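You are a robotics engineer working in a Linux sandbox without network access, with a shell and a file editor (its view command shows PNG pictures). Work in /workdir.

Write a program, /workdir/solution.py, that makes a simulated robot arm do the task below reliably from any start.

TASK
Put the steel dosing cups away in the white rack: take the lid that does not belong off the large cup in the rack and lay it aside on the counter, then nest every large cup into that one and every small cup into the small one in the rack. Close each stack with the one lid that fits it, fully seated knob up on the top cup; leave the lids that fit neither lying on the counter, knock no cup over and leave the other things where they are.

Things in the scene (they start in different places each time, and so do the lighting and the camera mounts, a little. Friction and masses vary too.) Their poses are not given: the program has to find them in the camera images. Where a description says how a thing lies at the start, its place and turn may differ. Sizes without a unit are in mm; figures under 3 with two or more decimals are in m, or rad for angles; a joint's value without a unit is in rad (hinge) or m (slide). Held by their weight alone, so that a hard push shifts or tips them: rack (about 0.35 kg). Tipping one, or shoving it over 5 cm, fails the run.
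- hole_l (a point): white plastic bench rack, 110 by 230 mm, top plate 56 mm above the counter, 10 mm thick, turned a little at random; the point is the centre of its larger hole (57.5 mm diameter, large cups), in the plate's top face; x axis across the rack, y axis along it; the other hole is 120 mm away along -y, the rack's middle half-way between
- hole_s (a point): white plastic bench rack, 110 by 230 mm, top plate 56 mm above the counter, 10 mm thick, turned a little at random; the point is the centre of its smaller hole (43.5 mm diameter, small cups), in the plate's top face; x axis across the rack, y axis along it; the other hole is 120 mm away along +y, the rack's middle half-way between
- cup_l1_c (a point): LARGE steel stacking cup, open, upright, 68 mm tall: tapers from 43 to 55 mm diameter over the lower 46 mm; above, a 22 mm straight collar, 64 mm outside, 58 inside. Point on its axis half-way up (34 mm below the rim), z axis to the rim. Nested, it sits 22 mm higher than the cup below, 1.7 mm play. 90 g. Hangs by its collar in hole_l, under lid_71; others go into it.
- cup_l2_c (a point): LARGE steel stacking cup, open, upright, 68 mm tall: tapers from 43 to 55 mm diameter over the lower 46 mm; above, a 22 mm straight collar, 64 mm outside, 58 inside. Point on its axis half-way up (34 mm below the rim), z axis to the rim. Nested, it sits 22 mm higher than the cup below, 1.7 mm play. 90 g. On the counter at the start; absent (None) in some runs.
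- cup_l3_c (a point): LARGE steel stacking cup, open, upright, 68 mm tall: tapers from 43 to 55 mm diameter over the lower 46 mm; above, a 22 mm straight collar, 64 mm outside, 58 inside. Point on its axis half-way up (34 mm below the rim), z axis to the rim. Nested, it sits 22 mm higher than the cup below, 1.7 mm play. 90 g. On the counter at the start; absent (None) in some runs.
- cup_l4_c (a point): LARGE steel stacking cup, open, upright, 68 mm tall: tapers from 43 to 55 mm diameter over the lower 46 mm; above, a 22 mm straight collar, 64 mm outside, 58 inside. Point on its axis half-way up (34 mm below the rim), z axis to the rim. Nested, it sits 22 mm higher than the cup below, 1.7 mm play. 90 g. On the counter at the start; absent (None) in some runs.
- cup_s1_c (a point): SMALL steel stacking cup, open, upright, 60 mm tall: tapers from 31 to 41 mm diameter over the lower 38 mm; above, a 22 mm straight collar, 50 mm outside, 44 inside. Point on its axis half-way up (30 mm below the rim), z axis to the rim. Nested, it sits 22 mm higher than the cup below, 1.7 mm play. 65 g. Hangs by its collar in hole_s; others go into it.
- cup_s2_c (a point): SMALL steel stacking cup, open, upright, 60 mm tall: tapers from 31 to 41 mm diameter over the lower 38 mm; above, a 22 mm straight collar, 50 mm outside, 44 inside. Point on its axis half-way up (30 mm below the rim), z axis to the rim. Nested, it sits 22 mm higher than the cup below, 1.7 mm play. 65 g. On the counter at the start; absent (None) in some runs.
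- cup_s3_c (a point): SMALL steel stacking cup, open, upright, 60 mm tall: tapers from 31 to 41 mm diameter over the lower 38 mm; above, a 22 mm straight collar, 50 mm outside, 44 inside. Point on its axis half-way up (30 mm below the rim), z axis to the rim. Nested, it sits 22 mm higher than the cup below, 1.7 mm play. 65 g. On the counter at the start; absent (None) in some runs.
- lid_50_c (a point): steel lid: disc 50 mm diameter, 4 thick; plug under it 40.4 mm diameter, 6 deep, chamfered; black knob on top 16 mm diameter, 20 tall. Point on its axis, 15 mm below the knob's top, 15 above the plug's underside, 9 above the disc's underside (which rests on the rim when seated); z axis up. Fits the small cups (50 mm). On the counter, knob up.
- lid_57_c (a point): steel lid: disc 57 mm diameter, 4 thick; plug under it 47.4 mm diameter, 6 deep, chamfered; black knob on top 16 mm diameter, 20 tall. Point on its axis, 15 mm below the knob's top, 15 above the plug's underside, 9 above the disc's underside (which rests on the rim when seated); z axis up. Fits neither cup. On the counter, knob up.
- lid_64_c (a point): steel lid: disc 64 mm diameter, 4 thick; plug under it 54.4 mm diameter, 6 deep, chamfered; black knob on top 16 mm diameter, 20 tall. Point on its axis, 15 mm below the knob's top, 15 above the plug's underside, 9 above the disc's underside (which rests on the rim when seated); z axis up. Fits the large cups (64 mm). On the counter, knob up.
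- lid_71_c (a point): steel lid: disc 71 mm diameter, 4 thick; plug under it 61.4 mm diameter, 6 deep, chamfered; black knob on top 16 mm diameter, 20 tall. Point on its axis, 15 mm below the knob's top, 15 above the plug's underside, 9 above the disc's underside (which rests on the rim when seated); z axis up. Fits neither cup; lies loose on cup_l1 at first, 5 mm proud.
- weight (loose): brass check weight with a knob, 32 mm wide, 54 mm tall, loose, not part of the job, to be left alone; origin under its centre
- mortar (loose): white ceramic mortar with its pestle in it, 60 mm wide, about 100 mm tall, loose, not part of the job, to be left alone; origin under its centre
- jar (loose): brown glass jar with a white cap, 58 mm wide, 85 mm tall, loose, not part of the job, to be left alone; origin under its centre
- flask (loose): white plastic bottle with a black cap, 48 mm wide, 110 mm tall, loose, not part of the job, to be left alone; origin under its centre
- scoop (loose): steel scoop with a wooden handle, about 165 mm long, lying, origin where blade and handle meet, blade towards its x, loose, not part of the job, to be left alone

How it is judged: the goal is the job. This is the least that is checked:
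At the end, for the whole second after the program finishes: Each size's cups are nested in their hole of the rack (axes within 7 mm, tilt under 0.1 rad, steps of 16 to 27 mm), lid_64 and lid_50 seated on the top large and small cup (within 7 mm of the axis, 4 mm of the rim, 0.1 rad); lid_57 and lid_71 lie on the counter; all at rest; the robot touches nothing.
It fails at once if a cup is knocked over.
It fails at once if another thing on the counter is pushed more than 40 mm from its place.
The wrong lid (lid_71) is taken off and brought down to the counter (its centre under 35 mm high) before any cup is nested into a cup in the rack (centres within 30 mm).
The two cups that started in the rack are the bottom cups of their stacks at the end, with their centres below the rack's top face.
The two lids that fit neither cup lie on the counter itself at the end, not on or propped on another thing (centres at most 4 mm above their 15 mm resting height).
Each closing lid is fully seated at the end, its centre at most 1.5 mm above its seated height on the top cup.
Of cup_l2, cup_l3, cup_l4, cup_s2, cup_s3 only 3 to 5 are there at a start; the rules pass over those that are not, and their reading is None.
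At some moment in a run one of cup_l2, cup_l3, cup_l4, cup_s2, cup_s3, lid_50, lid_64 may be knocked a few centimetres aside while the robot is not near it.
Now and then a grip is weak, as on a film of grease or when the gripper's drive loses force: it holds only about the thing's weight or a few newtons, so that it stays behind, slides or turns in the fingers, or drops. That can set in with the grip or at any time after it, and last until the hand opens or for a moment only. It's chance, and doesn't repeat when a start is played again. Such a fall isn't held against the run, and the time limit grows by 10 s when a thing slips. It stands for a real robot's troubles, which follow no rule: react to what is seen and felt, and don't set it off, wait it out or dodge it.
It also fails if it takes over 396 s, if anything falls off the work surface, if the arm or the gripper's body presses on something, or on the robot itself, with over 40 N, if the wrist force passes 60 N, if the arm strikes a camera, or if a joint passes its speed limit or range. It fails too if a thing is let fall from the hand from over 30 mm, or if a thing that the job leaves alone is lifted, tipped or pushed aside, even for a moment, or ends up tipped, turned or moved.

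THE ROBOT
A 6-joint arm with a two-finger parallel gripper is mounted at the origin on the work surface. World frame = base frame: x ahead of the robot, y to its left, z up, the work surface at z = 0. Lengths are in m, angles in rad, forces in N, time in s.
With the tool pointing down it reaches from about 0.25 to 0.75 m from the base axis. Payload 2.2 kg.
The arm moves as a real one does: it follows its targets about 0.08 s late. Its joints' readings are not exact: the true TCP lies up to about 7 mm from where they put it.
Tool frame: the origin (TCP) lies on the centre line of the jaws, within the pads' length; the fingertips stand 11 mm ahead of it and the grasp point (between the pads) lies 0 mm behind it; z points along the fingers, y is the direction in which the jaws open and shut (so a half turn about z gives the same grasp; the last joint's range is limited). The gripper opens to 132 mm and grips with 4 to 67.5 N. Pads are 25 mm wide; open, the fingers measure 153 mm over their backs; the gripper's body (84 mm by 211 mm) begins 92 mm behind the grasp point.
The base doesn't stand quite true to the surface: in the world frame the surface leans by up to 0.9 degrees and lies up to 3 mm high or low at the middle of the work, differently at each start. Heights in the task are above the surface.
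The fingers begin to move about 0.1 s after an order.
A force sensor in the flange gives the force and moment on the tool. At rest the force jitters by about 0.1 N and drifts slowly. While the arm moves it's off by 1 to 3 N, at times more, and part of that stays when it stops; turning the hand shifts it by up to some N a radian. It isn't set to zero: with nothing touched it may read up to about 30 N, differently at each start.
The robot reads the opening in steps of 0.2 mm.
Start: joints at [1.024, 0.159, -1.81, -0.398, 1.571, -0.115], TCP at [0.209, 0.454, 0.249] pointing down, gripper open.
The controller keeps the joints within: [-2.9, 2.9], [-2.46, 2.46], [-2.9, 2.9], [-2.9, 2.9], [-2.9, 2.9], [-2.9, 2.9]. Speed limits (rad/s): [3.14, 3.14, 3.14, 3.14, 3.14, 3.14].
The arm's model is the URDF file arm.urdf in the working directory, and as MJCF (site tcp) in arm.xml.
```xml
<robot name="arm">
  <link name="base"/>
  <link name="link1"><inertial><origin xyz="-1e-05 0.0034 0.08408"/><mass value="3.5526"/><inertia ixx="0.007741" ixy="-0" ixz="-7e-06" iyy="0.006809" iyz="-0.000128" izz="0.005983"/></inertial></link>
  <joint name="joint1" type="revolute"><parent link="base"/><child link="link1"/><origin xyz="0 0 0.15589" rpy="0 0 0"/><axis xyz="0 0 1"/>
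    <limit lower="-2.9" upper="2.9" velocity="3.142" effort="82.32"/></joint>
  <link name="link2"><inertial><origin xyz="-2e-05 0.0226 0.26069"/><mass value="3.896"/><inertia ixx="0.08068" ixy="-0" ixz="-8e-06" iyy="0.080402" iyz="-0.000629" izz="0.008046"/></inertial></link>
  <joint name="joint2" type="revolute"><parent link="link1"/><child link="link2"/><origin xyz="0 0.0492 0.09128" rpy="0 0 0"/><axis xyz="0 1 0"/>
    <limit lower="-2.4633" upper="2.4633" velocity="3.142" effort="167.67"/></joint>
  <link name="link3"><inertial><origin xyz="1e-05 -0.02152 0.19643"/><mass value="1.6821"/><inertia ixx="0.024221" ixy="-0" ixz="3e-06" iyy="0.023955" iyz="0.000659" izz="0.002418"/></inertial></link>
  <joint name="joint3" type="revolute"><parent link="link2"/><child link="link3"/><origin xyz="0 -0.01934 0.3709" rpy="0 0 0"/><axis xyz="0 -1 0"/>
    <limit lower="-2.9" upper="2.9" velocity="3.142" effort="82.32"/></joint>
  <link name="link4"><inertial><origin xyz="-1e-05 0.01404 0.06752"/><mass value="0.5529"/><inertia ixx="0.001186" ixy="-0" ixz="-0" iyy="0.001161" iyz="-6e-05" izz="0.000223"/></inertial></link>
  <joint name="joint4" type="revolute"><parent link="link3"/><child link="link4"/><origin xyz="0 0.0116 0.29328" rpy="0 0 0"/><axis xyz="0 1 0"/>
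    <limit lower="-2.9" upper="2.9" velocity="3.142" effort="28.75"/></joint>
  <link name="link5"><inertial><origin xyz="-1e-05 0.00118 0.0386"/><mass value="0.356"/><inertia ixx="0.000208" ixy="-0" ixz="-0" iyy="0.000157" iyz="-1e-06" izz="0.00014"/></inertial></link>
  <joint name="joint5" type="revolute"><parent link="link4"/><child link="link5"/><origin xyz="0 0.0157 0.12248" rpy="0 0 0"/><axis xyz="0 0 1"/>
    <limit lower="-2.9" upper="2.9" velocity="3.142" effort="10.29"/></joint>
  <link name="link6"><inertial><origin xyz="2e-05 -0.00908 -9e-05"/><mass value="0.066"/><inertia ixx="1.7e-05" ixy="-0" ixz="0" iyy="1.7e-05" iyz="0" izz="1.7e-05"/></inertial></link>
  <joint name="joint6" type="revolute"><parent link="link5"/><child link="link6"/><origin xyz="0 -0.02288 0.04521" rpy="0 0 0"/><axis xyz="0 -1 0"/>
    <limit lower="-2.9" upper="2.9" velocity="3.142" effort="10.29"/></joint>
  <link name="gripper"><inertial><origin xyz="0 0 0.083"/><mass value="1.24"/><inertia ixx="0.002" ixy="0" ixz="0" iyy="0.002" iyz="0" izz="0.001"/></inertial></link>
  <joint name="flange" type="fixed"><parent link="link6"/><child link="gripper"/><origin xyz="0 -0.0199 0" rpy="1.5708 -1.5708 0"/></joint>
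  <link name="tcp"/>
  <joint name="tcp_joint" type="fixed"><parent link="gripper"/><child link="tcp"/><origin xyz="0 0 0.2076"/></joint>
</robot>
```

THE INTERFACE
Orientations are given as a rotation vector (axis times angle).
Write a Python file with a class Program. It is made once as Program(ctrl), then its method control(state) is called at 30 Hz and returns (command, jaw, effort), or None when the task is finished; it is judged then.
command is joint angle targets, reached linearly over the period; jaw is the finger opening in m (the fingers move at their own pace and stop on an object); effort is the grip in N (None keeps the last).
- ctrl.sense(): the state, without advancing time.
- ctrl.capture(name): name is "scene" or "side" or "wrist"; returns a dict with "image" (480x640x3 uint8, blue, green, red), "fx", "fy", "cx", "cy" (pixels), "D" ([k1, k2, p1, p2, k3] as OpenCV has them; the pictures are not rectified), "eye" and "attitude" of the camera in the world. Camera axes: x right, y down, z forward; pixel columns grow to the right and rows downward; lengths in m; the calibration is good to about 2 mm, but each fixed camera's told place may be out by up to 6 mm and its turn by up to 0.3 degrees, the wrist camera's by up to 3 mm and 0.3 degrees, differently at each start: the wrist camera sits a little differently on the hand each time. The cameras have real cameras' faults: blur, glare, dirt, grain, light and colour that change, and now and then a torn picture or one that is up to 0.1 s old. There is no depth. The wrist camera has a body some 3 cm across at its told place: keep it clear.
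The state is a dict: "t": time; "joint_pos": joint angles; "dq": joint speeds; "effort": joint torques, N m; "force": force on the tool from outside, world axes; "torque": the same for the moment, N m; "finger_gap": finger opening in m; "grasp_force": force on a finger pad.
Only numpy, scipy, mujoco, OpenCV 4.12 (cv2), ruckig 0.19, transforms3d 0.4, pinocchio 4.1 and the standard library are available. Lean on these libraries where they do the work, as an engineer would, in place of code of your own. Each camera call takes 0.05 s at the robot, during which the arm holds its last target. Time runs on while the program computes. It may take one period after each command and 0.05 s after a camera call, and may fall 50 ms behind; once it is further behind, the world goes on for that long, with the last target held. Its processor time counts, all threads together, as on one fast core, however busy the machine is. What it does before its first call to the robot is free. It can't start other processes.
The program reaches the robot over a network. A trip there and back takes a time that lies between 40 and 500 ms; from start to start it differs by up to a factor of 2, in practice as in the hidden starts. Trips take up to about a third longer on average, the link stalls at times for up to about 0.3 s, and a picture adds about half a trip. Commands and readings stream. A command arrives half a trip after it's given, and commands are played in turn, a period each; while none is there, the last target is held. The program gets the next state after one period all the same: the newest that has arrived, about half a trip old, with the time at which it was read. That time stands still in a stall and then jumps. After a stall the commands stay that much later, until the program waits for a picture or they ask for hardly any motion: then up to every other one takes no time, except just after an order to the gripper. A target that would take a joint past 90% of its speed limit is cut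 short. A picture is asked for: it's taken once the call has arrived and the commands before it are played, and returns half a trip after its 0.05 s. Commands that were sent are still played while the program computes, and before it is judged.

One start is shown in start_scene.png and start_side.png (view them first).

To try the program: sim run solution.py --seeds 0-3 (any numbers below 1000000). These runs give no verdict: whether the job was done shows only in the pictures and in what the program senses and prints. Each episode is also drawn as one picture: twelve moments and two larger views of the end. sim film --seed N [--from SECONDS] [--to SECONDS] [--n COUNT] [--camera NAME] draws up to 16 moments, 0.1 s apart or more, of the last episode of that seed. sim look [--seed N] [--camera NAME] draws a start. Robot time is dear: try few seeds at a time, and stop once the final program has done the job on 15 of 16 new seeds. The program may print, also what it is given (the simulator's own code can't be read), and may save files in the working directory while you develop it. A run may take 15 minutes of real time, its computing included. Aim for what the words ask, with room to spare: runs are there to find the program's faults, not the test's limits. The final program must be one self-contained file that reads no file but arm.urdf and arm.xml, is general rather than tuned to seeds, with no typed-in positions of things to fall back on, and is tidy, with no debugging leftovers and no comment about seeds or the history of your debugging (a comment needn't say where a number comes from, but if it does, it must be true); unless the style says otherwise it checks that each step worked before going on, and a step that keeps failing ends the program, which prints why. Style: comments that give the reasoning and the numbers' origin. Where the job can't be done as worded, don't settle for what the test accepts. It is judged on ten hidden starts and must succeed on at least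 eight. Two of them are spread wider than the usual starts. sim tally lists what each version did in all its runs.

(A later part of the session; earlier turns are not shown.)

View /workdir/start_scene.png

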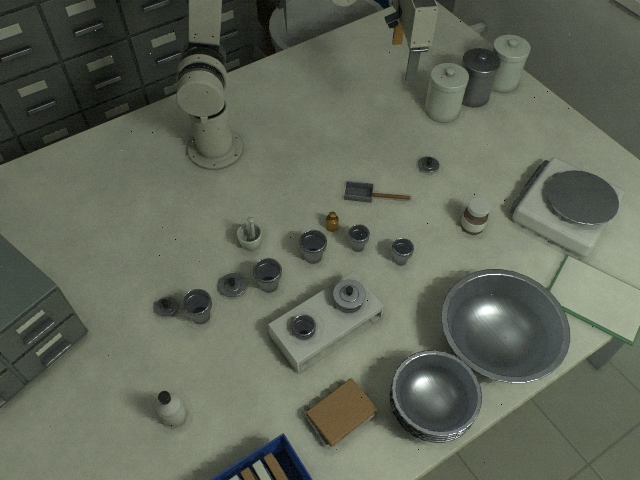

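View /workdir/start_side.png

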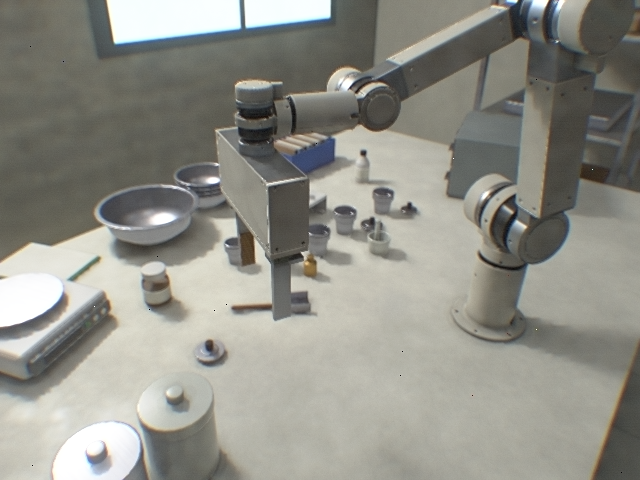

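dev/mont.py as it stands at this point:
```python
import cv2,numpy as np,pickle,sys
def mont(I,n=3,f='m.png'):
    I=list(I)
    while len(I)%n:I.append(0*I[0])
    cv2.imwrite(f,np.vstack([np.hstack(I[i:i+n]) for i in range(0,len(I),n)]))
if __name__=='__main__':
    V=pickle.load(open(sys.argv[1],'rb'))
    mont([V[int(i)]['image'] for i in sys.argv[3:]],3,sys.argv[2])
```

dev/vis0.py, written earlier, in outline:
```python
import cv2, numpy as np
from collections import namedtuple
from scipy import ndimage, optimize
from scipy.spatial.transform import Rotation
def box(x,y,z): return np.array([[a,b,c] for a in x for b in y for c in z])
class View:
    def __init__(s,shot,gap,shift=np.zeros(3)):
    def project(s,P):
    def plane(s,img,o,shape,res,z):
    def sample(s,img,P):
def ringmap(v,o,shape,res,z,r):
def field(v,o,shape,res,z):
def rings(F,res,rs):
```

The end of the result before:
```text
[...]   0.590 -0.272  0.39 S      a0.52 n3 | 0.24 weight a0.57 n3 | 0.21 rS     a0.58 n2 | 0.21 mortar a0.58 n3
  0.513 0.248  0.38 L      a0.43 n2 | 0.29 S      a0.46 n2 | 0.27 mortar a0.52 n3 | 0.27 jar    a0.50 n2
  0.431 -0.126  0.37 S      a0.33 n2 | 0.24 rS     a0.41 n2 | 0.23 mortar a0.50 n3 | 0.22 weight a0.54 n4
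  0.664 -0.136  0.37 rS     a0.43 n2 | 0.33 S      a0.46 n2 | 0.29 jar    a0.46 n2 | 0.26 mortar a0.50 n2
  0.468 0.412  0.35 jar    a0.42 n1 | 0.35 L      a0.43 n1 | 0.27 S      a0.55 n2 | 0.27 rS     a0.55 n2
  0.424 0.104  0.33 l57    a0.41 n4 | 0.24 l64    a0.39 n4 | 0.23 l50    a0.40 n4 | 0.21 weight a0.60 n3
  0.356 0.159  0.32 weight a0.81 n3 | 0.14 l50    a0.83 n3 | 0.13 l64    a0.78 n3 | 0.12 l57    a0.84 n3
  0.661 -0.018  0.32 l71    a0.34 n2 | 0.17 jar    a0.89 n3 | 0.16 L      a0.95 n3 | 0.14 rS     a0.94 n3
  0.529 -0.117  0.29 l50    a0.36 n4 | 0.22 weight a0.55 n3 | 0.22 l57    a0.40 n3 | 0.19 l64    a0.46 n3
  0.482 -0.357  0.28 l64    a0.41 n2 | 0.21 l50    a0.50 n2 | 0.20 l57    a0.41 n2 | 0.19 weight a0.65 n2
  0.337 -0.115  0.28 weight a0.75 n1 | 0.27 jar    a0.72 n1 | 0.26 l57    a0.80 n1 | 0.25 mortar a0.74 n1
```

```bash
cd /workdir; (cat dev/vis0.py; cat dev/p1.py; cat <<'E'
P1=Program
class Program(P1):
    def cap(s,n,tag=''):
        c=s.c.capture(n); c['name']=n;c['tag']=tag; c['st']=s.c.sense(); c['qc']=s.q.copy(); s.V.append(c)
    def control(s,st):
        r=P1.control(s,st)
        if r: s.L.append(np.r_[st['t'],st['joint_pos'],r[0],st['force']])
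        return r
    L=[]
    def run(s):
        s.q=np.array(s.st['joint_pos']); s.cap('scene'); s.cap('side')
        for r,A in((.33,[55,22,-11,-44]),(.49,[-42,-20,2,24,46]),(.65,[38,19,0,-19,-38])):
            for a in np.radians(A):
                yield from s.go([r*np.cos(a),r*np.sin(a),.29],a); s.cap('wrist','survey')
        o=(.2,-.55);shape=(600,1120);res=.001
        C={'L':(.068,[.032,.029]),'S':(.06,[.025,.022]),'rS':(.078,[.025,.022]),'mortar':(.042,[.029,.026]),'jar':(.085,[.026]),'l71':(.088,[.0355,.0355*.58]),'l57':(.01,[.0285,.0165]),'fl':(.11,[.013])}
        V=[View(c,.132) for c in s.V[2:]];M=[]
        for n,(z,rs) in C.items():
            S=W=0
            for v in V:
                a,w=rings(field(v,o,shape,res,z),res,rs);ok=w>.7
                S=S+cv2.dilate(a,cv2.getStructuringElement(2,(7,7)))*ok;W=W+w*ok
            M.append(cv2.GaussianBlur(S/(W+.7),(0,0),1.5))
        best=np.max(M,0)
        pk=np.argwhere((best==ndimage.maximum_filter(best,81))&(best>.17))
        for a,b in sorted(pk,key=lambda p:p[1])[:15]:
            xy=np.array(o)+res*np.array([a,b]);y=np.arctan2(xy[1],xy[0])
            yield from s.go(np.r_[xy-(down(y)@MOUNT_T)[:2],.145],y)
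            for i in range(15): yield
            s.cap('wrist',(list(C)[np.argmax([m[a,b] for m in M])],xy))
        k=int(s.V[0]['image'].sum())%1000
        print(k)
        pickle.dump((s.V,np.array(s.L)),open(f'data/c{k}.pkl','wb'))
E
) > dev/p2.py; sim run dev/p2.py --seeds 5-7; cat > dev/t4.py <<'E'
from mont import *
from vis0 import *
import glob
O=[]
Z={'L':.068,'S':.06,'rS':.078,'mortar':.042,'jar':.085,'l71':.088,'l57':.01,'fl':.11}
for fn in sorted(glob.glob('data/c*.pkl')):
    D,L=pickle.load(open(fn,'rb'))
    for c in D[16:]:
        v=View(c,.132);n,xy=c['tag']
        im=v.plane(v.bgr,xy-.048,(274,274),.00035,Z[n]);im=np.clip(170*np.sqrt(im/np.median(v.bgr[:340])),0,255).astype('uint8')
        cv2.putText(im,f'{len(O)} {n}',(2,14),0,.5,(0,0,255));O.append(im)
mont(O,7)
np.set_printoptions(precision=1,suppress=True,linewidth=150)
print(np.c_[L[:,0]*10,(L[:,1:7]-L[:,7:13])*1e3,L[:,13:]][-100::2])
E
python3 dev/t4.py
```

View /workdir/m.png

```text
seed 5: ran (54.39 s, 9.94 s of it while the program computed)
  peaks (forces smoothed over 0.04 s; joint_speed as a share of its limit): {'wrist_N': 3.51, 'joint_speed': 0.43}
  printed:
    72
seed 6: ran (58.03 s, 10.39 s of it while the program computed)
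  peaks (forces smoothed over 0.04 s; joint_speed as a share of its limit): {'wrist_N': 4.97, 'joint_speed': 0.44}
  printed:
    871
seed 7: ran (56.93 s, 9.62 s of it while the program computed)
  peaks (forces smoothed over 0.04 s; joint_speed as a share of its limit): {'wrist_N': 4.38, 'joint_speed': 0.43}
  printed:
    217
seed 5 drawn, picture: /workdir/pics/film_8_5.png
seed 6 drawn, picture: /workdir/pics/film_8_6.png
seed 7 drawn, picture: /workdir/pics/film_8_7.png
3 run
[[ 520.8  -24.1  -88.7 -149.6  -60.9    0.    -4.4   -4.4   13.3    1.8]
 [ 522.7  -35.9 -130.7 -220.4  -89.7    0.    -6.5   -4.7   13.2    1.3]
 [ 523.4  -49.3 -177.  -298.4 -121.2   -0.    -8.8   -5.1   12.9    1.3]
 [ 523.8  -63.7 -227.4 -383.3 -156.1    0.   -11.3   -4.9   13.     1.5]
 [ 524.4  -78.2 -278.9 -470.3 -191.7    0.   -13.9   -4.7   12.9    1.6]
 [ 525.4  -92.2 -322.7 -544.  -219.9    0.   -16.    -6.2   12.2    1.4]
 [ 526.  -103.8 -355.9 -599.4 -242.2   -0.   -17.5   -5.9   12.4    2.4]
 [ 526.7 -109.7 -372.3 -626.1 -253.1   -0.   -18.4   -6.9   12.8    2.3]
 [ 527.4 -108.9 -366.9 -616.3 -249.2    0.   -18.    -5.    11.2    0.8]
 [ 528.1 -103.9 -347.9 -583.8 -236.1    0.   -17.1   -5.1   12.7    3.5]
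 [ 528.8  -94.6 -313.9 -526.1 -213.1   -0.   -15.4   -5.1   13.6    2.7]
 [ 529.1  -89.1 -294.1 -492.7 -199.8   -0.   -14.4   -5.7   12.7    2.3]
 [ 529.8  -75.1 -243.3 -407.  -165.3    0.   -11.9   -2.8   12.3    1.2]
 [ 530.6  -57.1 -178.9 -298.9 -121.9   -0.    -8.8   -3.1   12.5    1.2]
 [ 531.3  -42.2 -125.  -208.9  -85.7    0.    -6.2   -2.6   14.2    0.7]
 [ 532.   -30.4  -83.4 -139.6  -57.8    0.1   -4.2   -3.1   12.4    2.5]
 [ 532.7  -20.8  -49.5  -83.3  -35.1    0.1   -2.5   -3.7   14.3    2.4]
 [ 533.3  -13.7  -24.3  -41.9  -18.3    0.1   -1.4   -4.1   12.8    1.9]
 [ 533.8  -10.   -11.5  -20.8   -9.7    0.    -0.7   -3.8   14.2    2.1]
 [ 534.4   -7.3   -2.6   -6.2   -3.7    0.    -0.3   -4.5   14.     1.8]
 [ 535.3   -4.9    1.2    0.1   -0.4    0.    -0.    -4.8   13.2    2.4]
 [ 536.    -3.7    1.1    0.    -0.    -0.    -0.    -4.9   13.1    2.6]
 [ 536.7   -2.7    1.1   -0.    -0.     0.     0.    -4.6   13.2    2.3]
 [ 537.4   -1.8    1.1    0.     0.    -0.    -0.    -4.6   12.7    1.8]
 [ 538.    -1.3    1.2    0.3    0.1    0.     0.    -4.7   13.     2. ]
 [ 543.7   -2.7    4.9    6.6    2.8    0.     0.1   -4.    13.2    1.9]
 [ 544.2  -11.3   16.6   26.9   11.5    0.     0.7   -4.3   13.3    1.7]
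 [ 545.3  -27.5   38.7   65.4   27.8    0.     1.7   -4.2   13.     1.9]
 [ 545.9  -51.5   71.5  122.4   52.     0.     3.2   -4.3   13.3    1.8]
 [ 546.6  -82.2  113.3  195.1   83.     0.     5.2   -4.4   13.4    2. ]
 [ 547.2 -117.6  161.5  279.1  118.7   -0.     7.3   -4.2   12.8    1.7]
 [ 547.9 -153.2  211.3  367.   156.4   -0.1    9.6   -2.9   12.6    1.9]
 [ 548.6 -183.4  252.3  439.5  189.1   -0.1   12.    -2.4   13.2    1.8]
 [ 549.1 -207.3  284.7  495.2  212.9    0.    14.    -3.7   14.3    2. ]
 [ 549.8 -217.2  297.9  517.4  222.3   -0.1   15.8   -1.8   12.6    1.1]
 [ 550.3 -215.1  295.1  512.   219.5   -0.    16.7   -3.2   13.2    1.9]
 [ 551.2 -182.8  251.4  436.1  188.1    0.1   14.6   -4.5   14.3    2. ]
 [ 551.8 -158.3  218.1  378.8  164.     0.    13.1   -3.9   13.4    2.5]
 [ 552.3 -131.7  182.2  316.7  137.2    0.    11.5   -4.3   14.     0.7]
 [ 553.2  -82.2  114.7  200.    89.     0.1    8.5   -7.3   15.5    1.3]
 [ 553.9  -51.1   72.2  127.1   58.9    0.1    6.6   -6.5   12.7    2.3]
 [ 554.6  -26.8   38.9   70.1   35.5    0.1    5.2   -6.5   14.7    0.7]
 [ 555.2  -10.4   16.3   31.9   19.8    0.1    4.2   -8.2   13.3    1.1]
 [ 555.9   -3.2    6.4   15.3   12.2    0.     3.2   -5.7   13.8    1.3]
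 [ 556.6   -0.     1.9    7.2    5.8    0.     2.2   -5.2   14.     1.9]
 [ 557.3    0.5    0.9    3.8    3.3    0.     1.5   -4.4   14.3    1.5]
 [ 557.9    0.4    0.9    3.2    2.4    0.     1.2   -4.8   14.3    1.9]
 [ 558.6    0.5    0.9    2.7    1.6    0.     0.9   -4.7   14.2    2.1]
 [ 559.3    0.5    0.9    1.9    1.1   -0.     0.6   -5.    14.8    1.8]
 [ 559.9    0.5    0.9    1.4    0.9   -0.     0.6   -4.7   14.7    2. ]]
```

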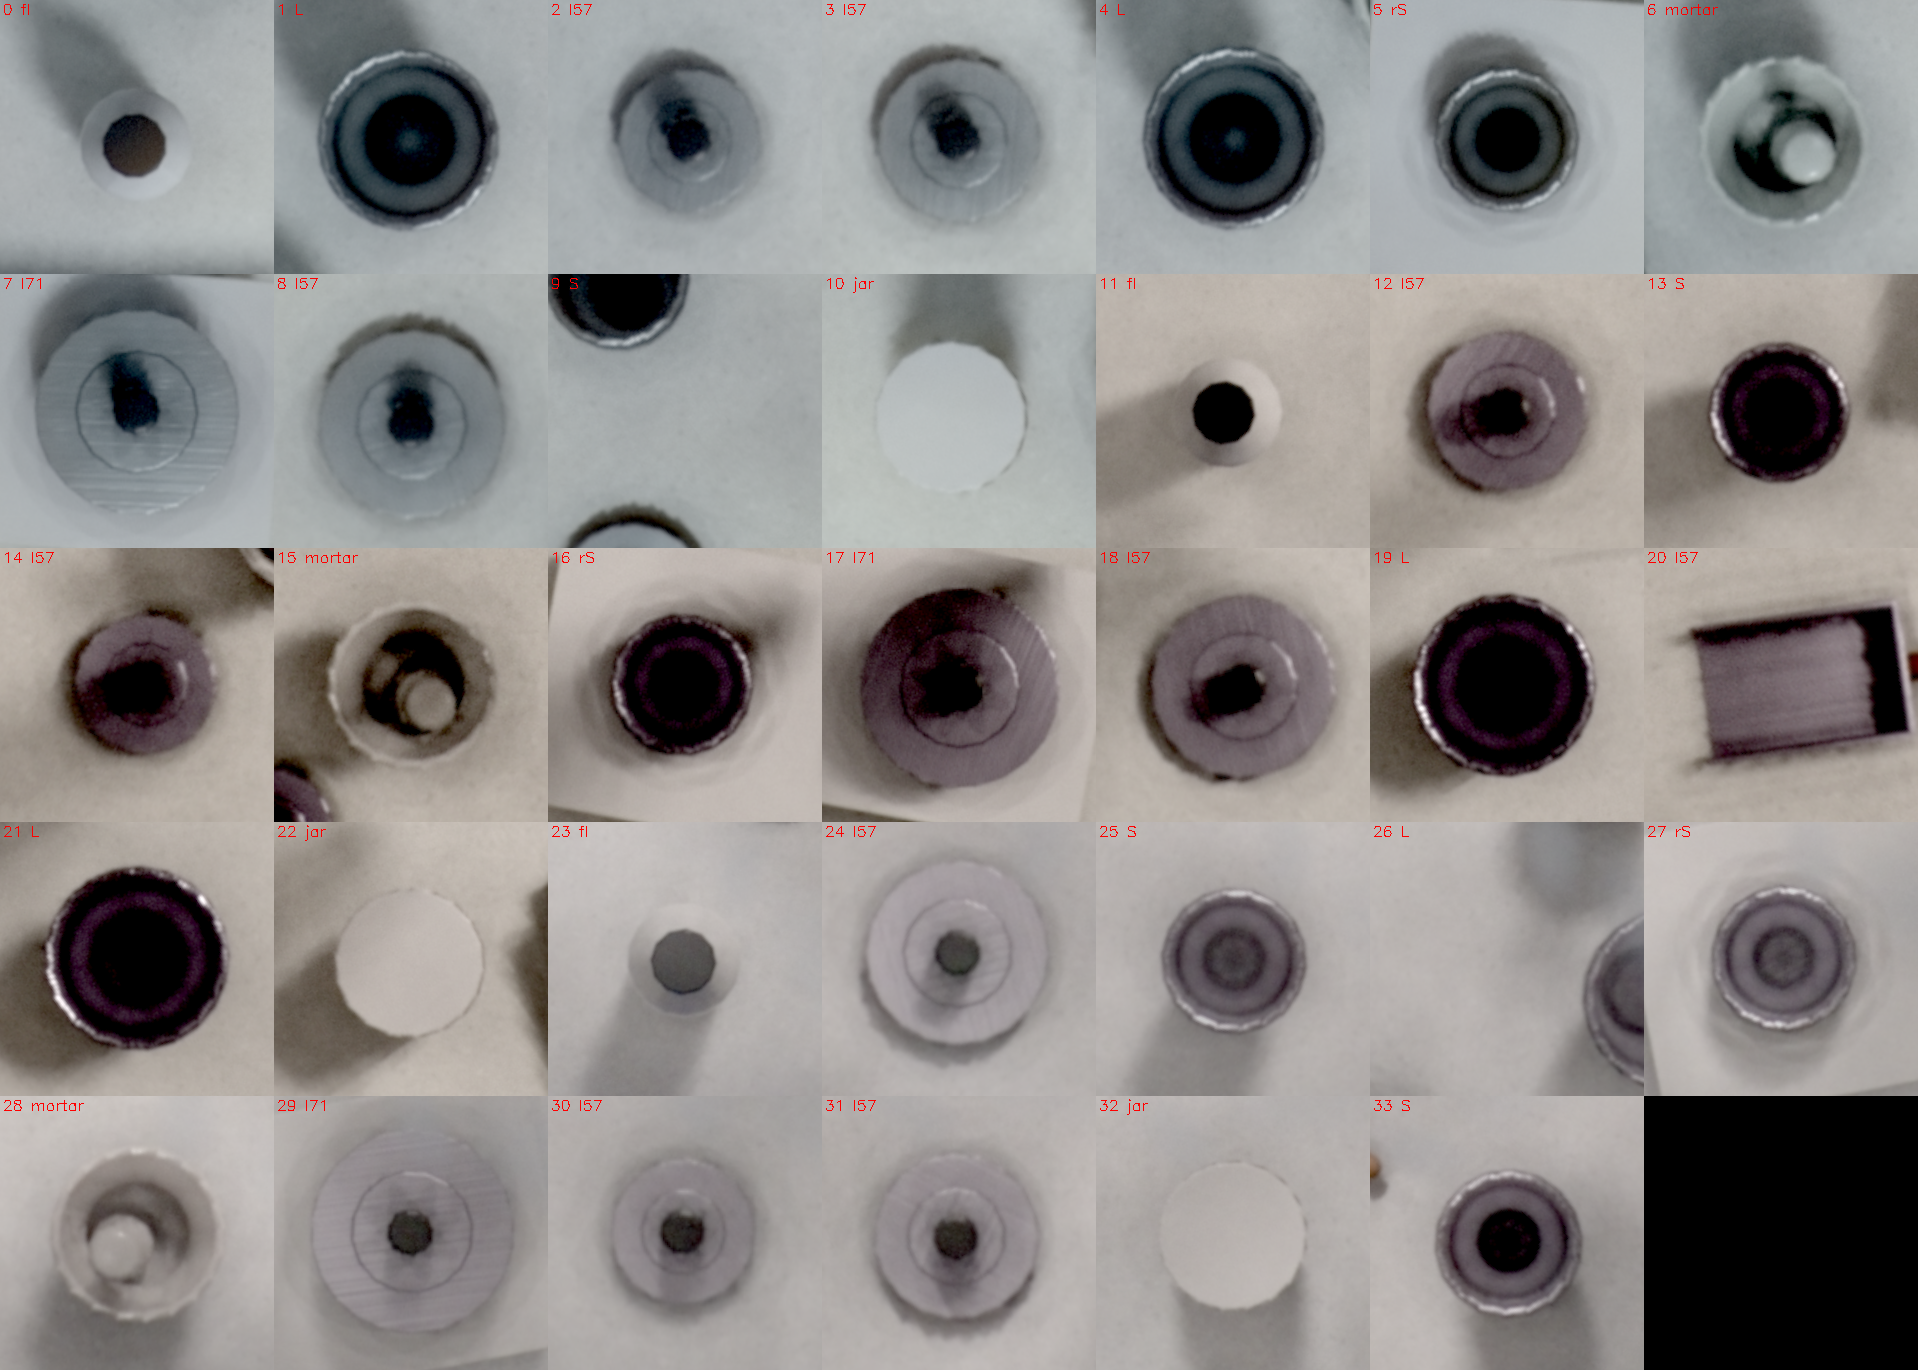

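```bash
cd /workdir; cat > dev/t5.py <<'E'
from mont import *
from vis0 import *
import glob
Z={'L':.068,'S':.06,'rS':.078,'mortar':.042,'jar':.085,'l71':.088,'l57':.01,'fl':.11}
O=[];k=-1
a=np.arange(120)*np.pi/60;U=np.c_[np.cos(a),np.sin(a),0*a];rr=np.arange(.004,.042,.0002)
for fn in sorted(glob.glob('data/c*.pkl')):
    D,L=pickle.load(open(fn,'rb'))
    for c in D[16:]:
        k+=1
        if k in(9,20,26):continue
        v=View(c,.132);n,xy=c['tag']
        def pol(d): return v.sample(v.grey,np.r_[xy+d*1e-3,Z[n]]+U[:,None]*rr[None,:,None])
        def prof(d):
            g=ndimage.gaussian_filter(pol(d),(1,2),order=(0,1),mode=('wrap','nearest'));return np.tanh(g/.004)
        cost=lambda d:-(np.diff(prof(np.array(d)).mean(0))**2).sum()
        d=min([(x,y) for x in range(-4,5) for y in range(-4,5)],key=cost)
        d=optimize.minimize(cost,d,method='Nelder-Mead',options=dict(initial_simplex=np.array(d)+[[0,0],[.5,0],[0,.5]])).x
        p=np.abs(prof(d)).mean(0);sg=prof(d).mean(0)
        pk=[i for i in range(1,len(p)-1) if p[i]==p[max(0,i-3):i+4].max() and p[i]>.4]
        print(k,n,d.round(1),' '.join('%.1f(%.1f,%+.1f)'%(rr[i]*1e3,p[i],sg[i]) for i in pk))
        im=np.clip(pol(d)*190,0,255).astype('uint8');im[:4,5::25]=255
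        O.append(cv2.resize(im,None,fx=2,fy=2))
mont(O,5)
D,L=pickle.load(open('data/c871.pkl','rb'));mont([c['image'][:380] for c in D[:1]+D[2:16]],3,'m2.png')
E
python3 dev/t5.py
```

View /workdir/m.png

View /workdir/m2.png

```text
0 fl [3.8 0.4] 5.2(0.5,+0.1) 6.4(0.6,-0.1) 8.2(0.7,+0.2) 9.6(0.8,+0.4) 11.0(0.8,+0.6) 19.0(0.6,+0.2) 20.8(0.5,+0.1)
1 L [ 1.1 -0.8] 4.6(0.8,-0.8) 16.4(1.0,+1.0) 24.2(1.0,-1.0) 26.8(1.0,+1.0) 29.4(1.0,+1.0) 31.2(1.0,+0.2) 32.4(1.0,+0.6)
2 l57 [1.5 1.6] 7.8(0.9,+0.8) 9.4(0.8,+0.6) 11.6(0.8,+0.8) 13.0(0.7,+0.2) 15.2(0.9,+0.7) 18.4(0.5,+0.5) 22.0(0.5,+0.5) 25.6(0.9,+0.2) 28.6(0.9,+0.9)
3 l57 [ 1.3 -0. ] 8.8(0.9,+0.9) 12.2(0.8,+0.8) 16.0(0.9,-0.9) 17.2(0.9,+0.6) 20.4(0.5,+0.5) 23.0(0.5,+0.4) 27.0(0.8,-0.4) 29.2(0.9,+0.3) 31.2(0.9,+0.9) 33.4(0.9,+0.9)
4 L [0.5 0.3] 4.4(0.6,-0.6) 16.2(1.0,+1.0) 24.2(1.0,-1.0) 26.8(1.0,+1.0) 29.2(1.0,+1.0) 32.2(1.0,+0.8)
5 rS [ 1.1 -0.1] 11.8(1.0,+1.0) 17.8(1.0,-1.0) 20.4(1.0,+1.0) 22.4(1.0,+1.0) 25.4(1.0,+0.4) 29.8(0.9,+0.9) 37.6(0.6,+0.6)
6 mortar [2.3 1.2] 5.8(0.7,-0.7) 7.2(0.7,-0.2) 9.8(0.7,+0.2) 11.8(0.6,-0.0) 18.6(1.0,+0.8) 27.2(1.0,+1.0) 29.4(0.9,-0.9) 31.6(0.5,-0.0) 38.6(0.4,+0.4)
7 l71 [ 0.3 -0.3] 4.6(0.5,+0.2) 8.2(0.8,+0.8) 11.4(0.7,+0.7) 15.8(0.5,+0.3) 20.4(1.0,-0.9) 22.0(1.0,+1.0) 25.2(0.4,+0.3) 36.0(0.9,+0.1) 40.2(0.6,+0.6)
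8 l57 [4.9 0.1] 8.2(0.9,+0.9) 12.8(0.8,+0.8) 18.2(0.9,-0.9) 19.8(0.9,+0.7) 23.6(0.5,+0.5) 31.2(0.7,-0.5) 32.8(0.9,+0.0) 37.2(0.9,+0.9)
10 jar [ 2.2 -3.2] 26.0(0.9,-0.9)
11 fl [ 0.1 -2. ] 11.2(1.0,+1.0) 18.8(0.9,+0.1) 23.0(0.4,+0.4) 30.4(0.4,+0.4)
12 l57 [-0.2  0. ] 10.0(0.8,+0.8) 12.2(0.9,+0.9) 15.4(1.0,-0.6) 17.2(1.0,+0.7) 19.8(0.5,+0.3) 21.6(0.5,+0.3) 24.2(0.5,+0.4) 27.4(1.0,+0.2) 29.2(0.9,+0.8) 32.2(1.0,+1.0)
13 S [-0.1 -0.5] 13.2(0.7,+0.7) 16.2(0.6,-0.6) 21.6(1.0,+1.0) 24.0(1.0,+0.3) 25.4(1.0,+1.0) 28.8(0.4,+0.3) 30.0(0.5,+0.3) 32.8(0.5,+0.2) 35.2(0.5,+0.3) 38.6(0.4,+0.3)
14 l57 [-0.5  3.3] 11.2(0.7,+0.7) 13.2(0.6,-0.0) 15.2(0.9,+0.6) 18.8(0.5,+0.5) 20.8(0.5,+0.3) 23.8(0.9,-0.2) 26.8(0.9,+0.9) 28.8(1.0,+1.0) 33.8(0.5,+0.3) 38.8(0.4,+0.2) 41.2(0.4,+0.3)
15 mortar [-0.4  1. ] 4.6(0.7,-0.7) 6.0(0.6,-0.5) 9.4(0.6,+0.1) 11.6(0.5,-0.1) 14.4(0.4,-0.4) 18.6(1.0,+0.8) 20.2(0.9,+0.9) 22.8(0.8,+0.6) 27.0(1.0,+1.0) 29.2(0.9,-0.4) 37.0(0.5,+0.4) 40.2(0.4,+0.4) 41.4(0.4,+0.4)
16 rS [-0.5 -1. ] 13.2(0.7,+0.7) 16.0(0.6,-0.6) 22.2(1.0,+1.0) 24.2(1.0,+0.1) 25.6(1.0,+0.9) 30.0(1.0,+1.0) 35.8(0.6,+0.6) 37.6(0.8,+0.8)
17 l71 [0.5 0.3] 8.4(0.5,+0.4) 13.2(0.7,+0.7) 20.0(1.0,-1.0) 21.2(0.9,+0.6) 24.8(0.5,+0.3) 29.6(0.4,+0.2) 31.4(0.4,-0.2) 34.6(0.9,+0.4) 36.0(0.9,+0.9) 39.4(0.8,+0.7)
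18 l57 [0.1 3.8] 8.6(0.7,+0.6) 10.2(0.7,+0.7) 12.6(0.8,+0.8) 17.8(0.9,-0.9) 19.6(0.9,+0.7) 23.0(0.5,+0.5) 24.4(0.5,+0.5) 25.4(0.5,+0.5) 32.2(0.9,+0.1) 34.8(0.9,+0.9) 36.4(0.9,+0.9)
19 L [-0.4 -1.1] 18.8(0.9,+0.9) 22.2(0.8,-0.8) 29.4(1.0,+1.0) 32.2(1.0,+0.6) 33.2(1.0,+1.0) 40.0(0.4,+0.4)
21 L [-0.8 -0.1] 18.6(0.9,+0.9) 22.4(0.9,-0.9) 29.8(1.0,+1.0) 32.8(1.0,+0.7) 38.2(0.4,+0.4) 41.4(0.4,+0.3)
22 jar [ 0.9 -0.5] 24.8(1.0,-1.0) 26.6(0.9,+0.2) 32.4(0.4,+0.1) 34.8(0.5,+0.1) 38.0(0.5,+0.0) 39.8(0.5,-0.0)
23 fl [ 1.2 -0.8] 11.0(1.0,+1.0) 11.2(1.0,+1.0) 11.4(1.0,+1.0) 20.6(0.6,+0.2)
24 l57 [-2.3 -0.7] 5.8(0.9,-0.4) 7.8(1.0,+1.0) 12.4(0.8,+0.8) 17.8(0.9,-0.8) 19.8(0.9,+0.8) 24.6(0.4,+0.4) 31.4(1.0,-1.0) 32.8(0.8,-0.1) 36.8(0.9,+0.9)
25 S [0.1 0.2] 4.4(0.7,+0.7) 7.4(1.0,-1.0) 11.2(1.0,+1.0) 17.8(1.0,-1.0) 20.6(1.0,+1.0) 22.2(1.0,+1.0) 25.4(1.0,+0.6) 26.2(1.0,+1.0) 30.2(0.4,+0.4)
27 rS [-0.7  0.8] 7.8(1.0,-1.0) 10.8(1.0,+1.0) 18.0(1.0,-1.0) 20.4(1.0,+1.0) 21.8(1.0,+1.0) 22.8(1.0,+1.0) 25.0(0.9,-0.0) 26.2(1.0,+1.0) 30.4(0.9,+0.9) 32.8(0.5,-0.1) 38.6(0.6,+0.6)
28 mortar [-0.6  0.3] 5.0(0.8,-0.6) 7.0(0.8,-0.1) 8.8(0.7,+0.1) 14.6(0.7,-0.6) 19.4(1.0,+0.8) 24.0(0.5,+0.2) 27.8(1.0,+1.0) 30.6(0.7,-0.2) 31.4(0.7,+0.1)
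29 l71 [-0.7  0.1] 6.8(0.9,+0.2) 8.0(1.0,+1.0) 17.2(0.4,+0.3) 20.0(1.0,-0.7) 21.6(1.0,+0.7) 34.4(0.8,-0.6) 35.8(0.7,+0.2) 40.2(0.6,+0.6)
30 l57 [-0.8 -0.9] 4.4(0.8,+0.2) 7.6(1.0,+0.9) 8.8(1.0,+1.0) 12.0(0.7,+0.7) 13.6(0.8,-0.4) 15.4(0.9,+0.7) 24.2(0.8,-0.7) 25.4(0.8,-0.2) 30.0(0.9,+0.9)
31 l57 [ 0.9 -1.2] 5.4(0.8,-0.1) 8.0(1.0,+1.0) 11.6(0.8,+0.7) 16.2(0.9,-0.9) 17.6(0.9,+0.7) 20.8(0.4,+0.4) 25.2(0.5,+0.4) 27.4(0.8,-0.6) 29.4(0.8,-0.0) 31.8(0.9,+0.9) 33.6(0.9,+0.9)
32 jar [ 0.5 -0.6] 25.4(1.0,-1.0) 26.6(0.7,+0.0)
33 S [3.1 0.3] 11.4(1.0,+1.0) 18.2(1.0,-1.0) 20.8(1.0,+1.0) 22.6(1.0,+1.0) 25.8(1.0,+0.5)
```

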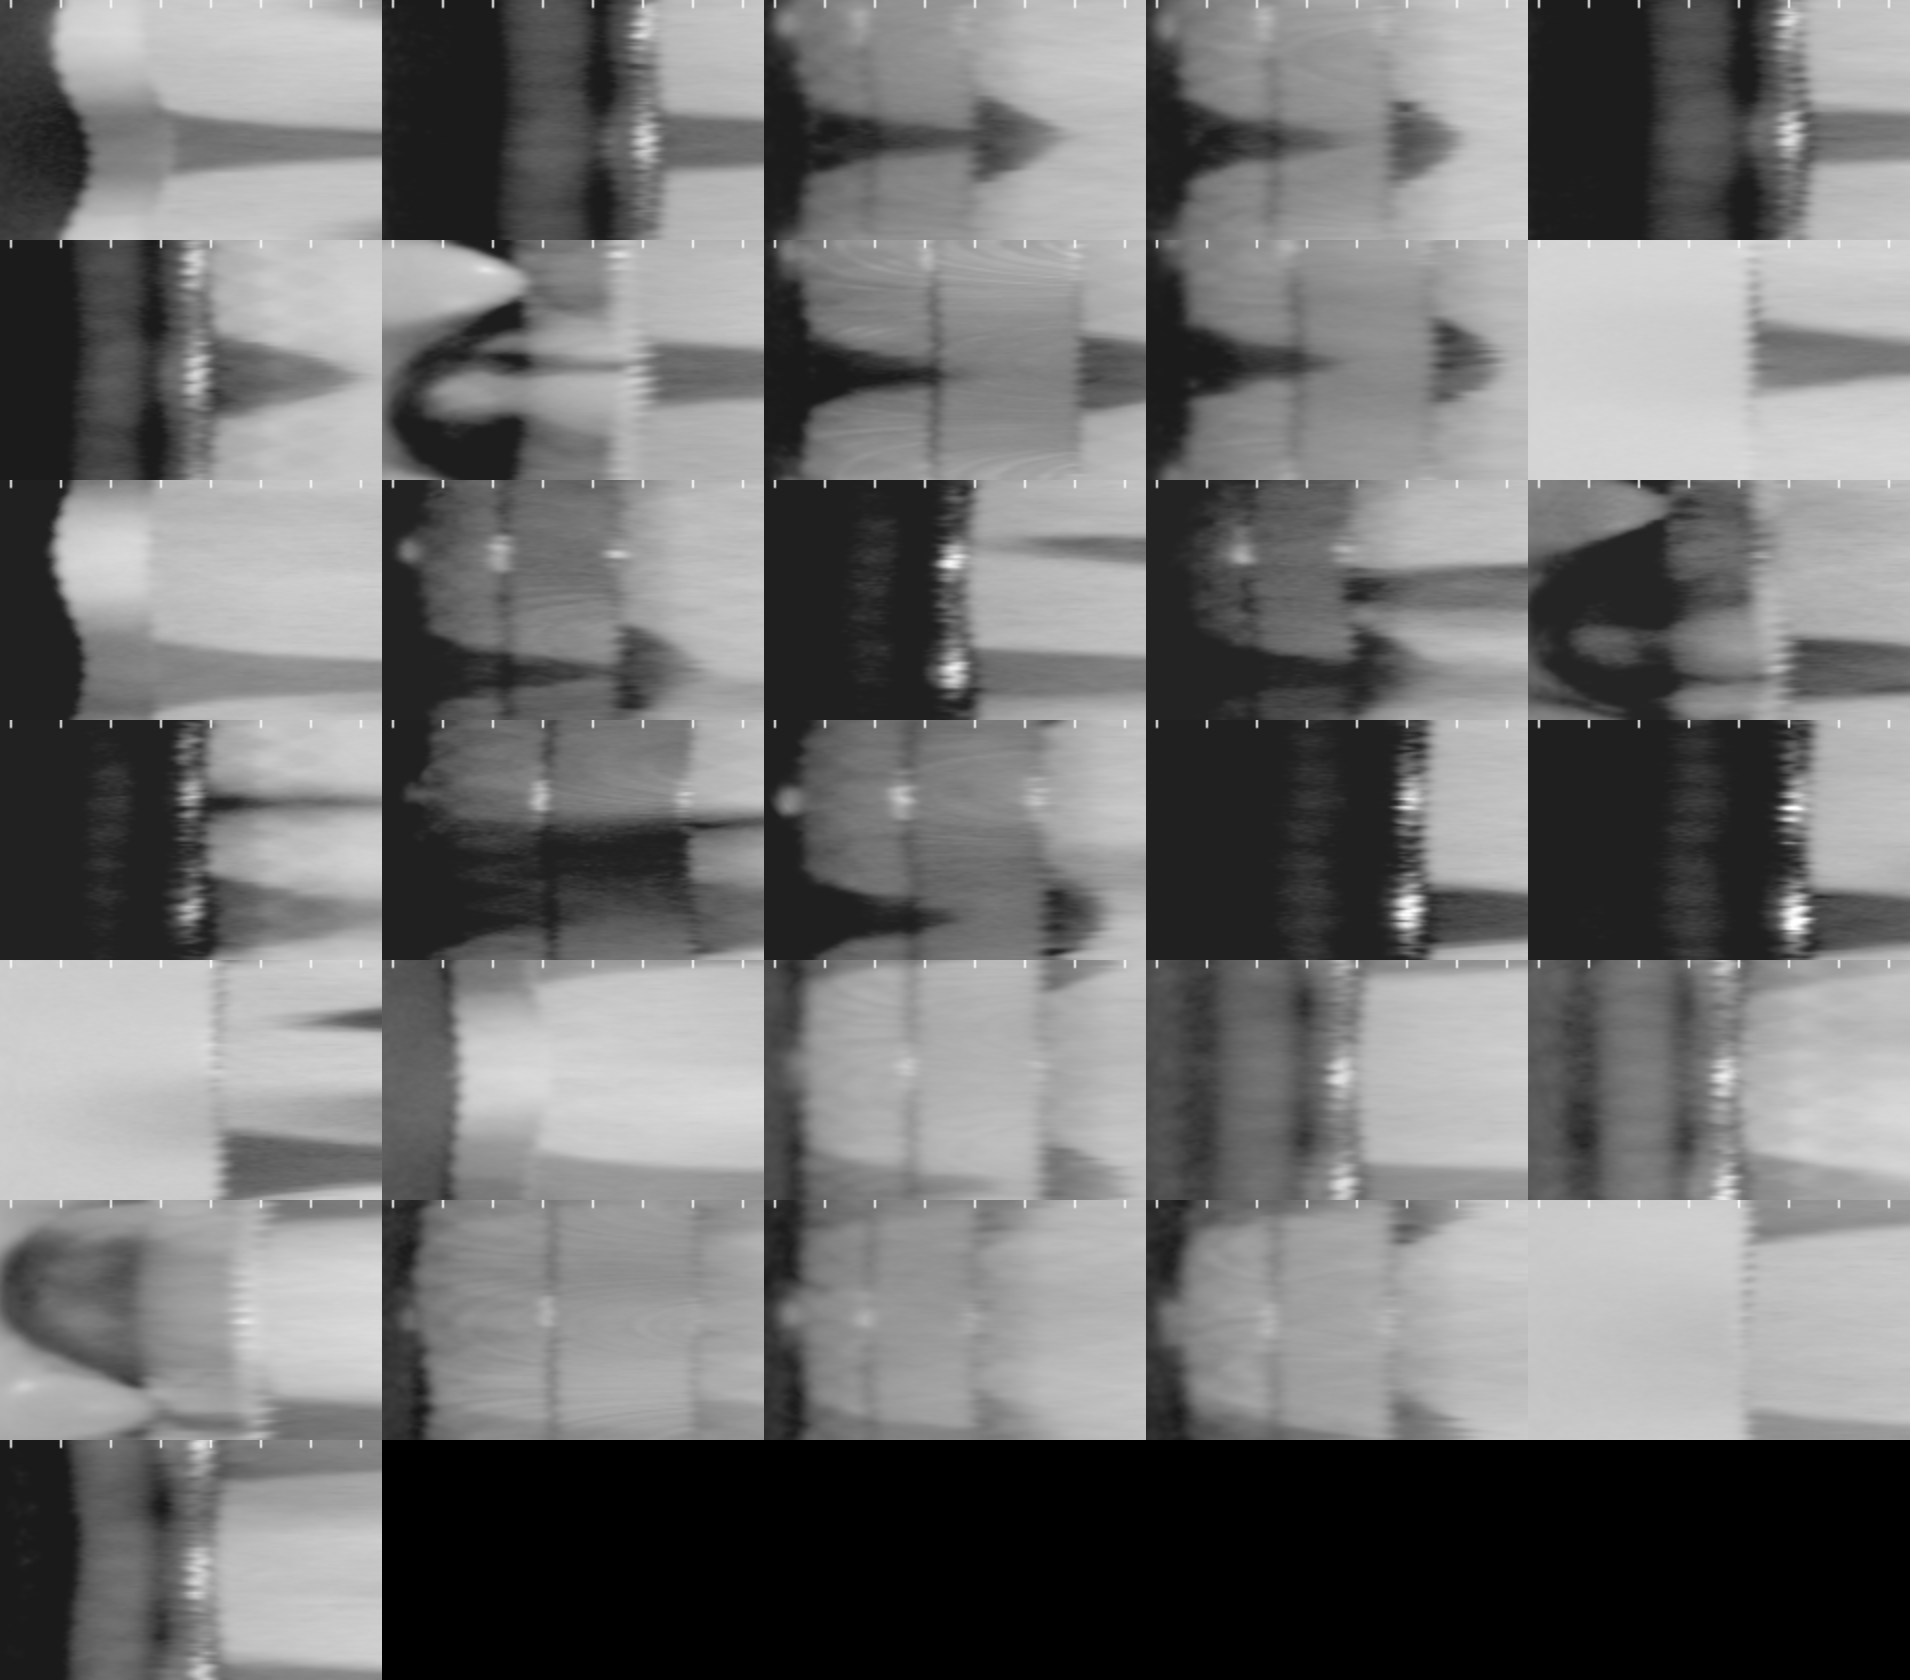

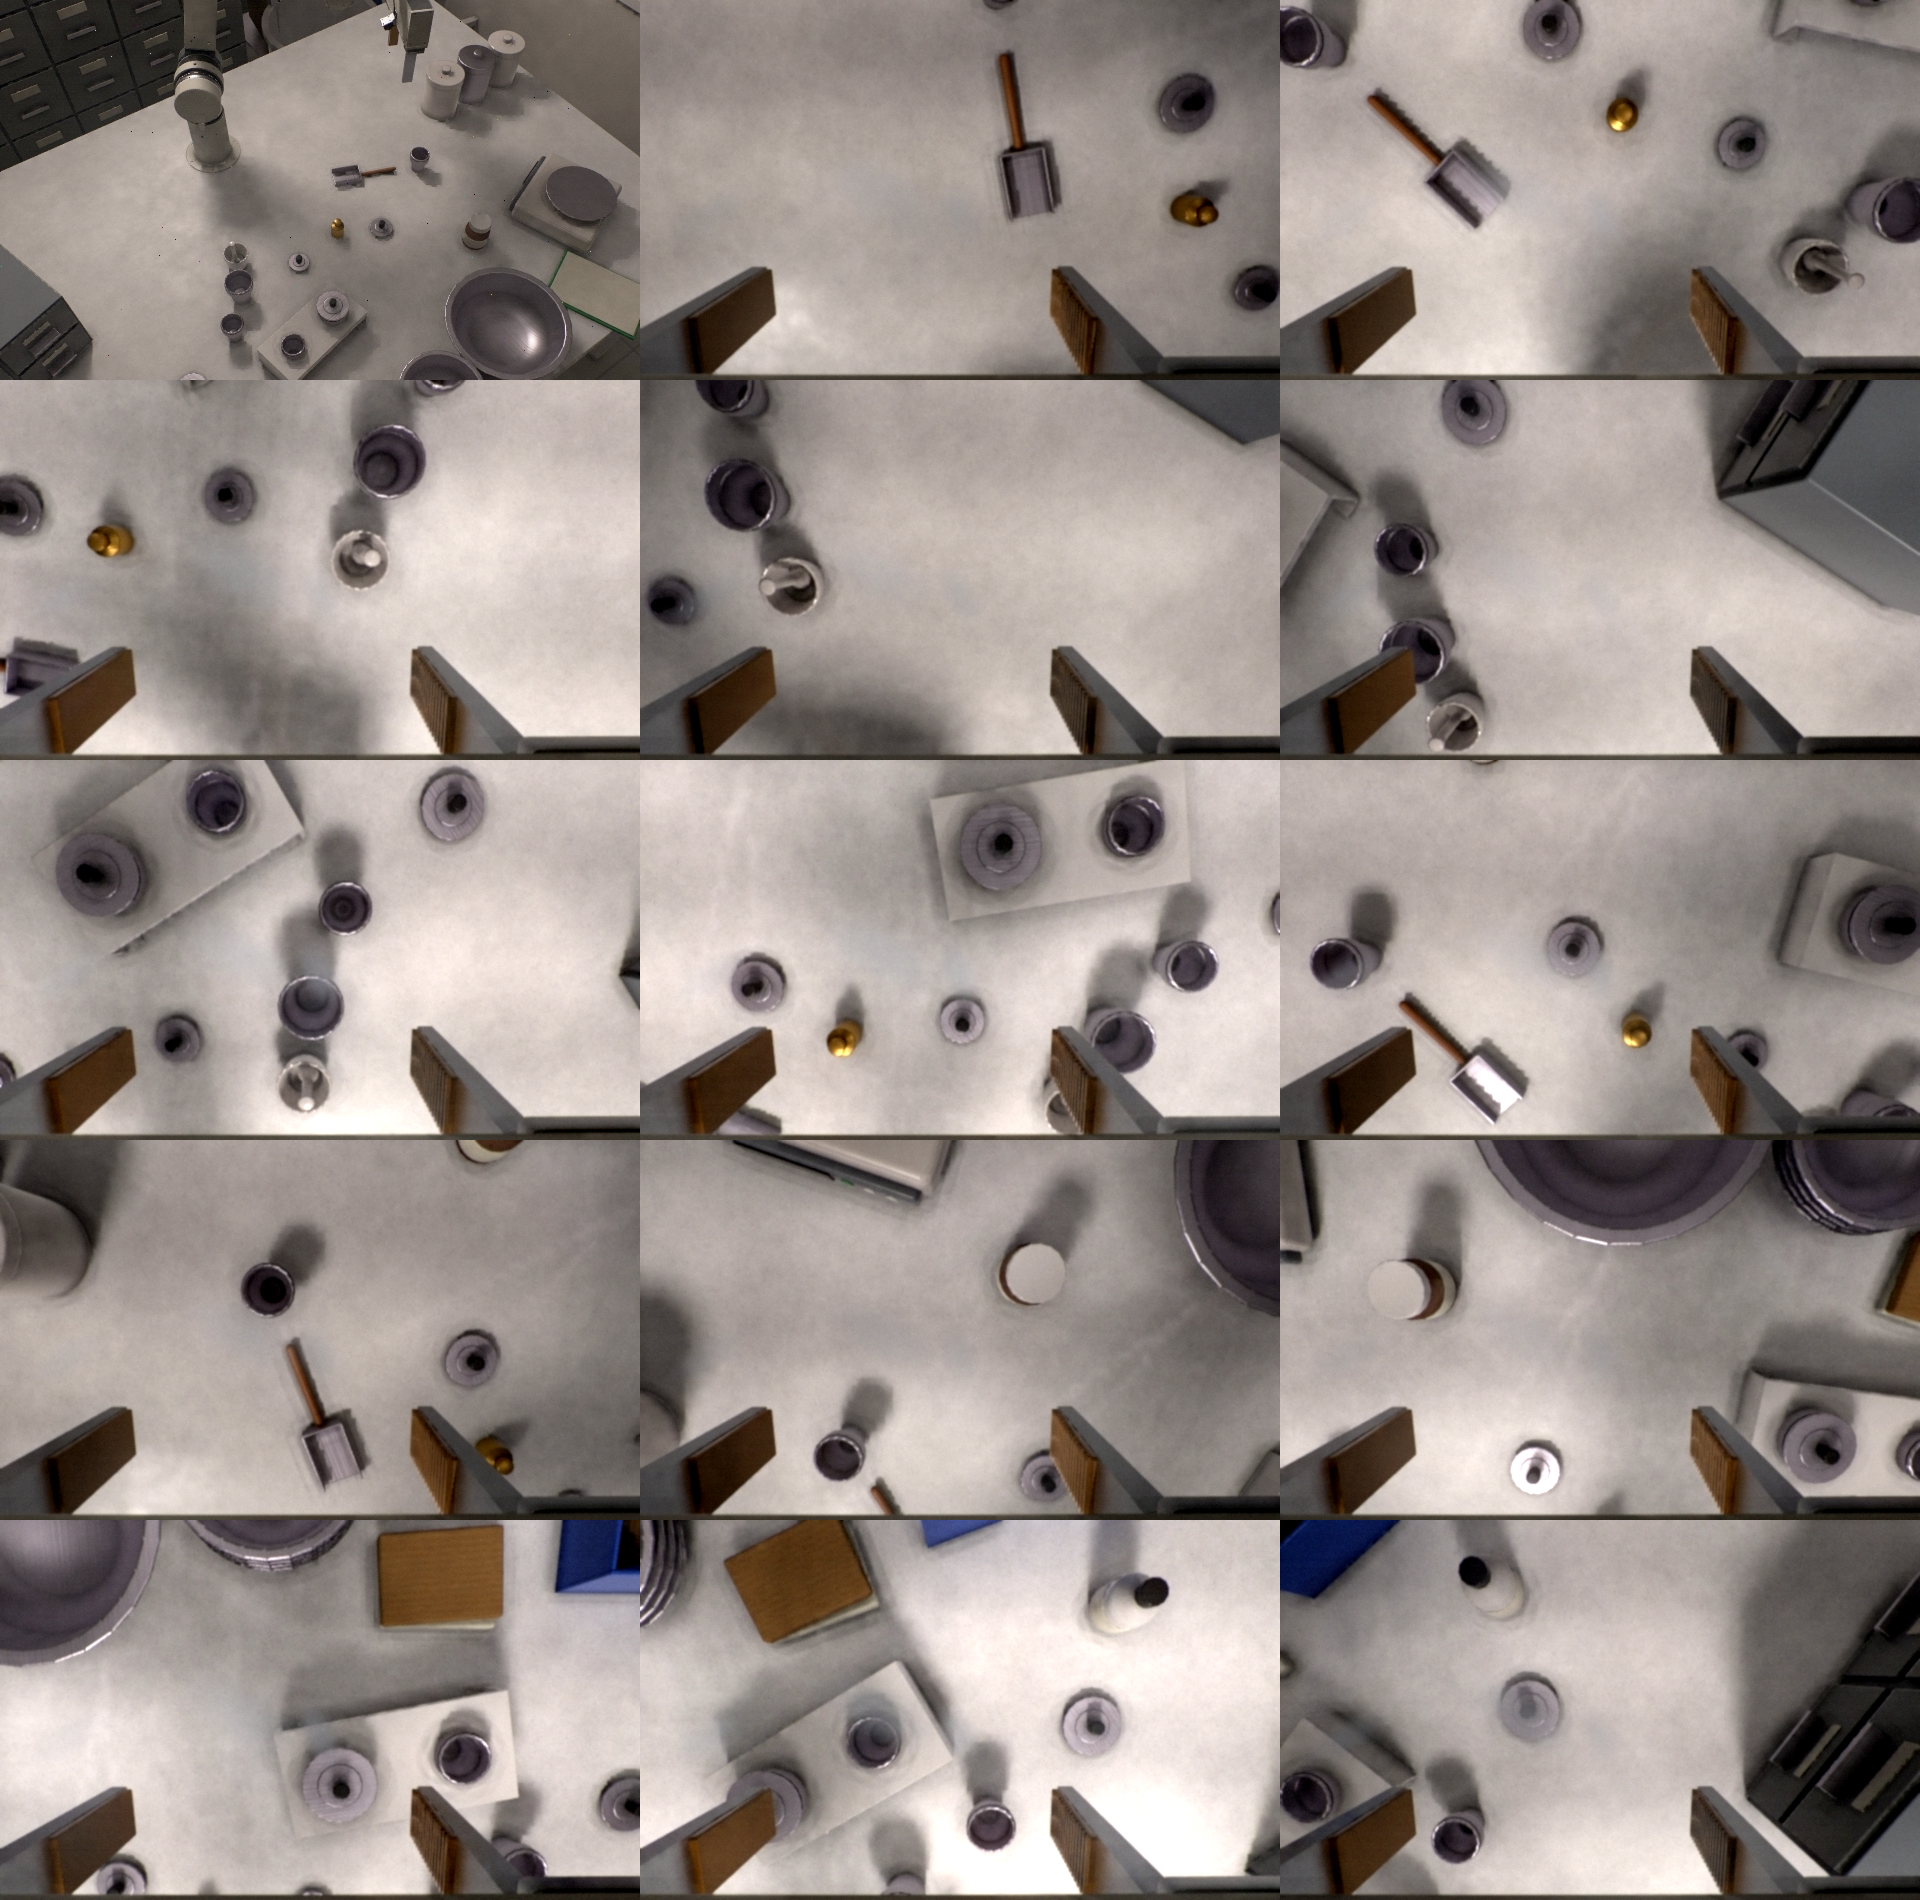

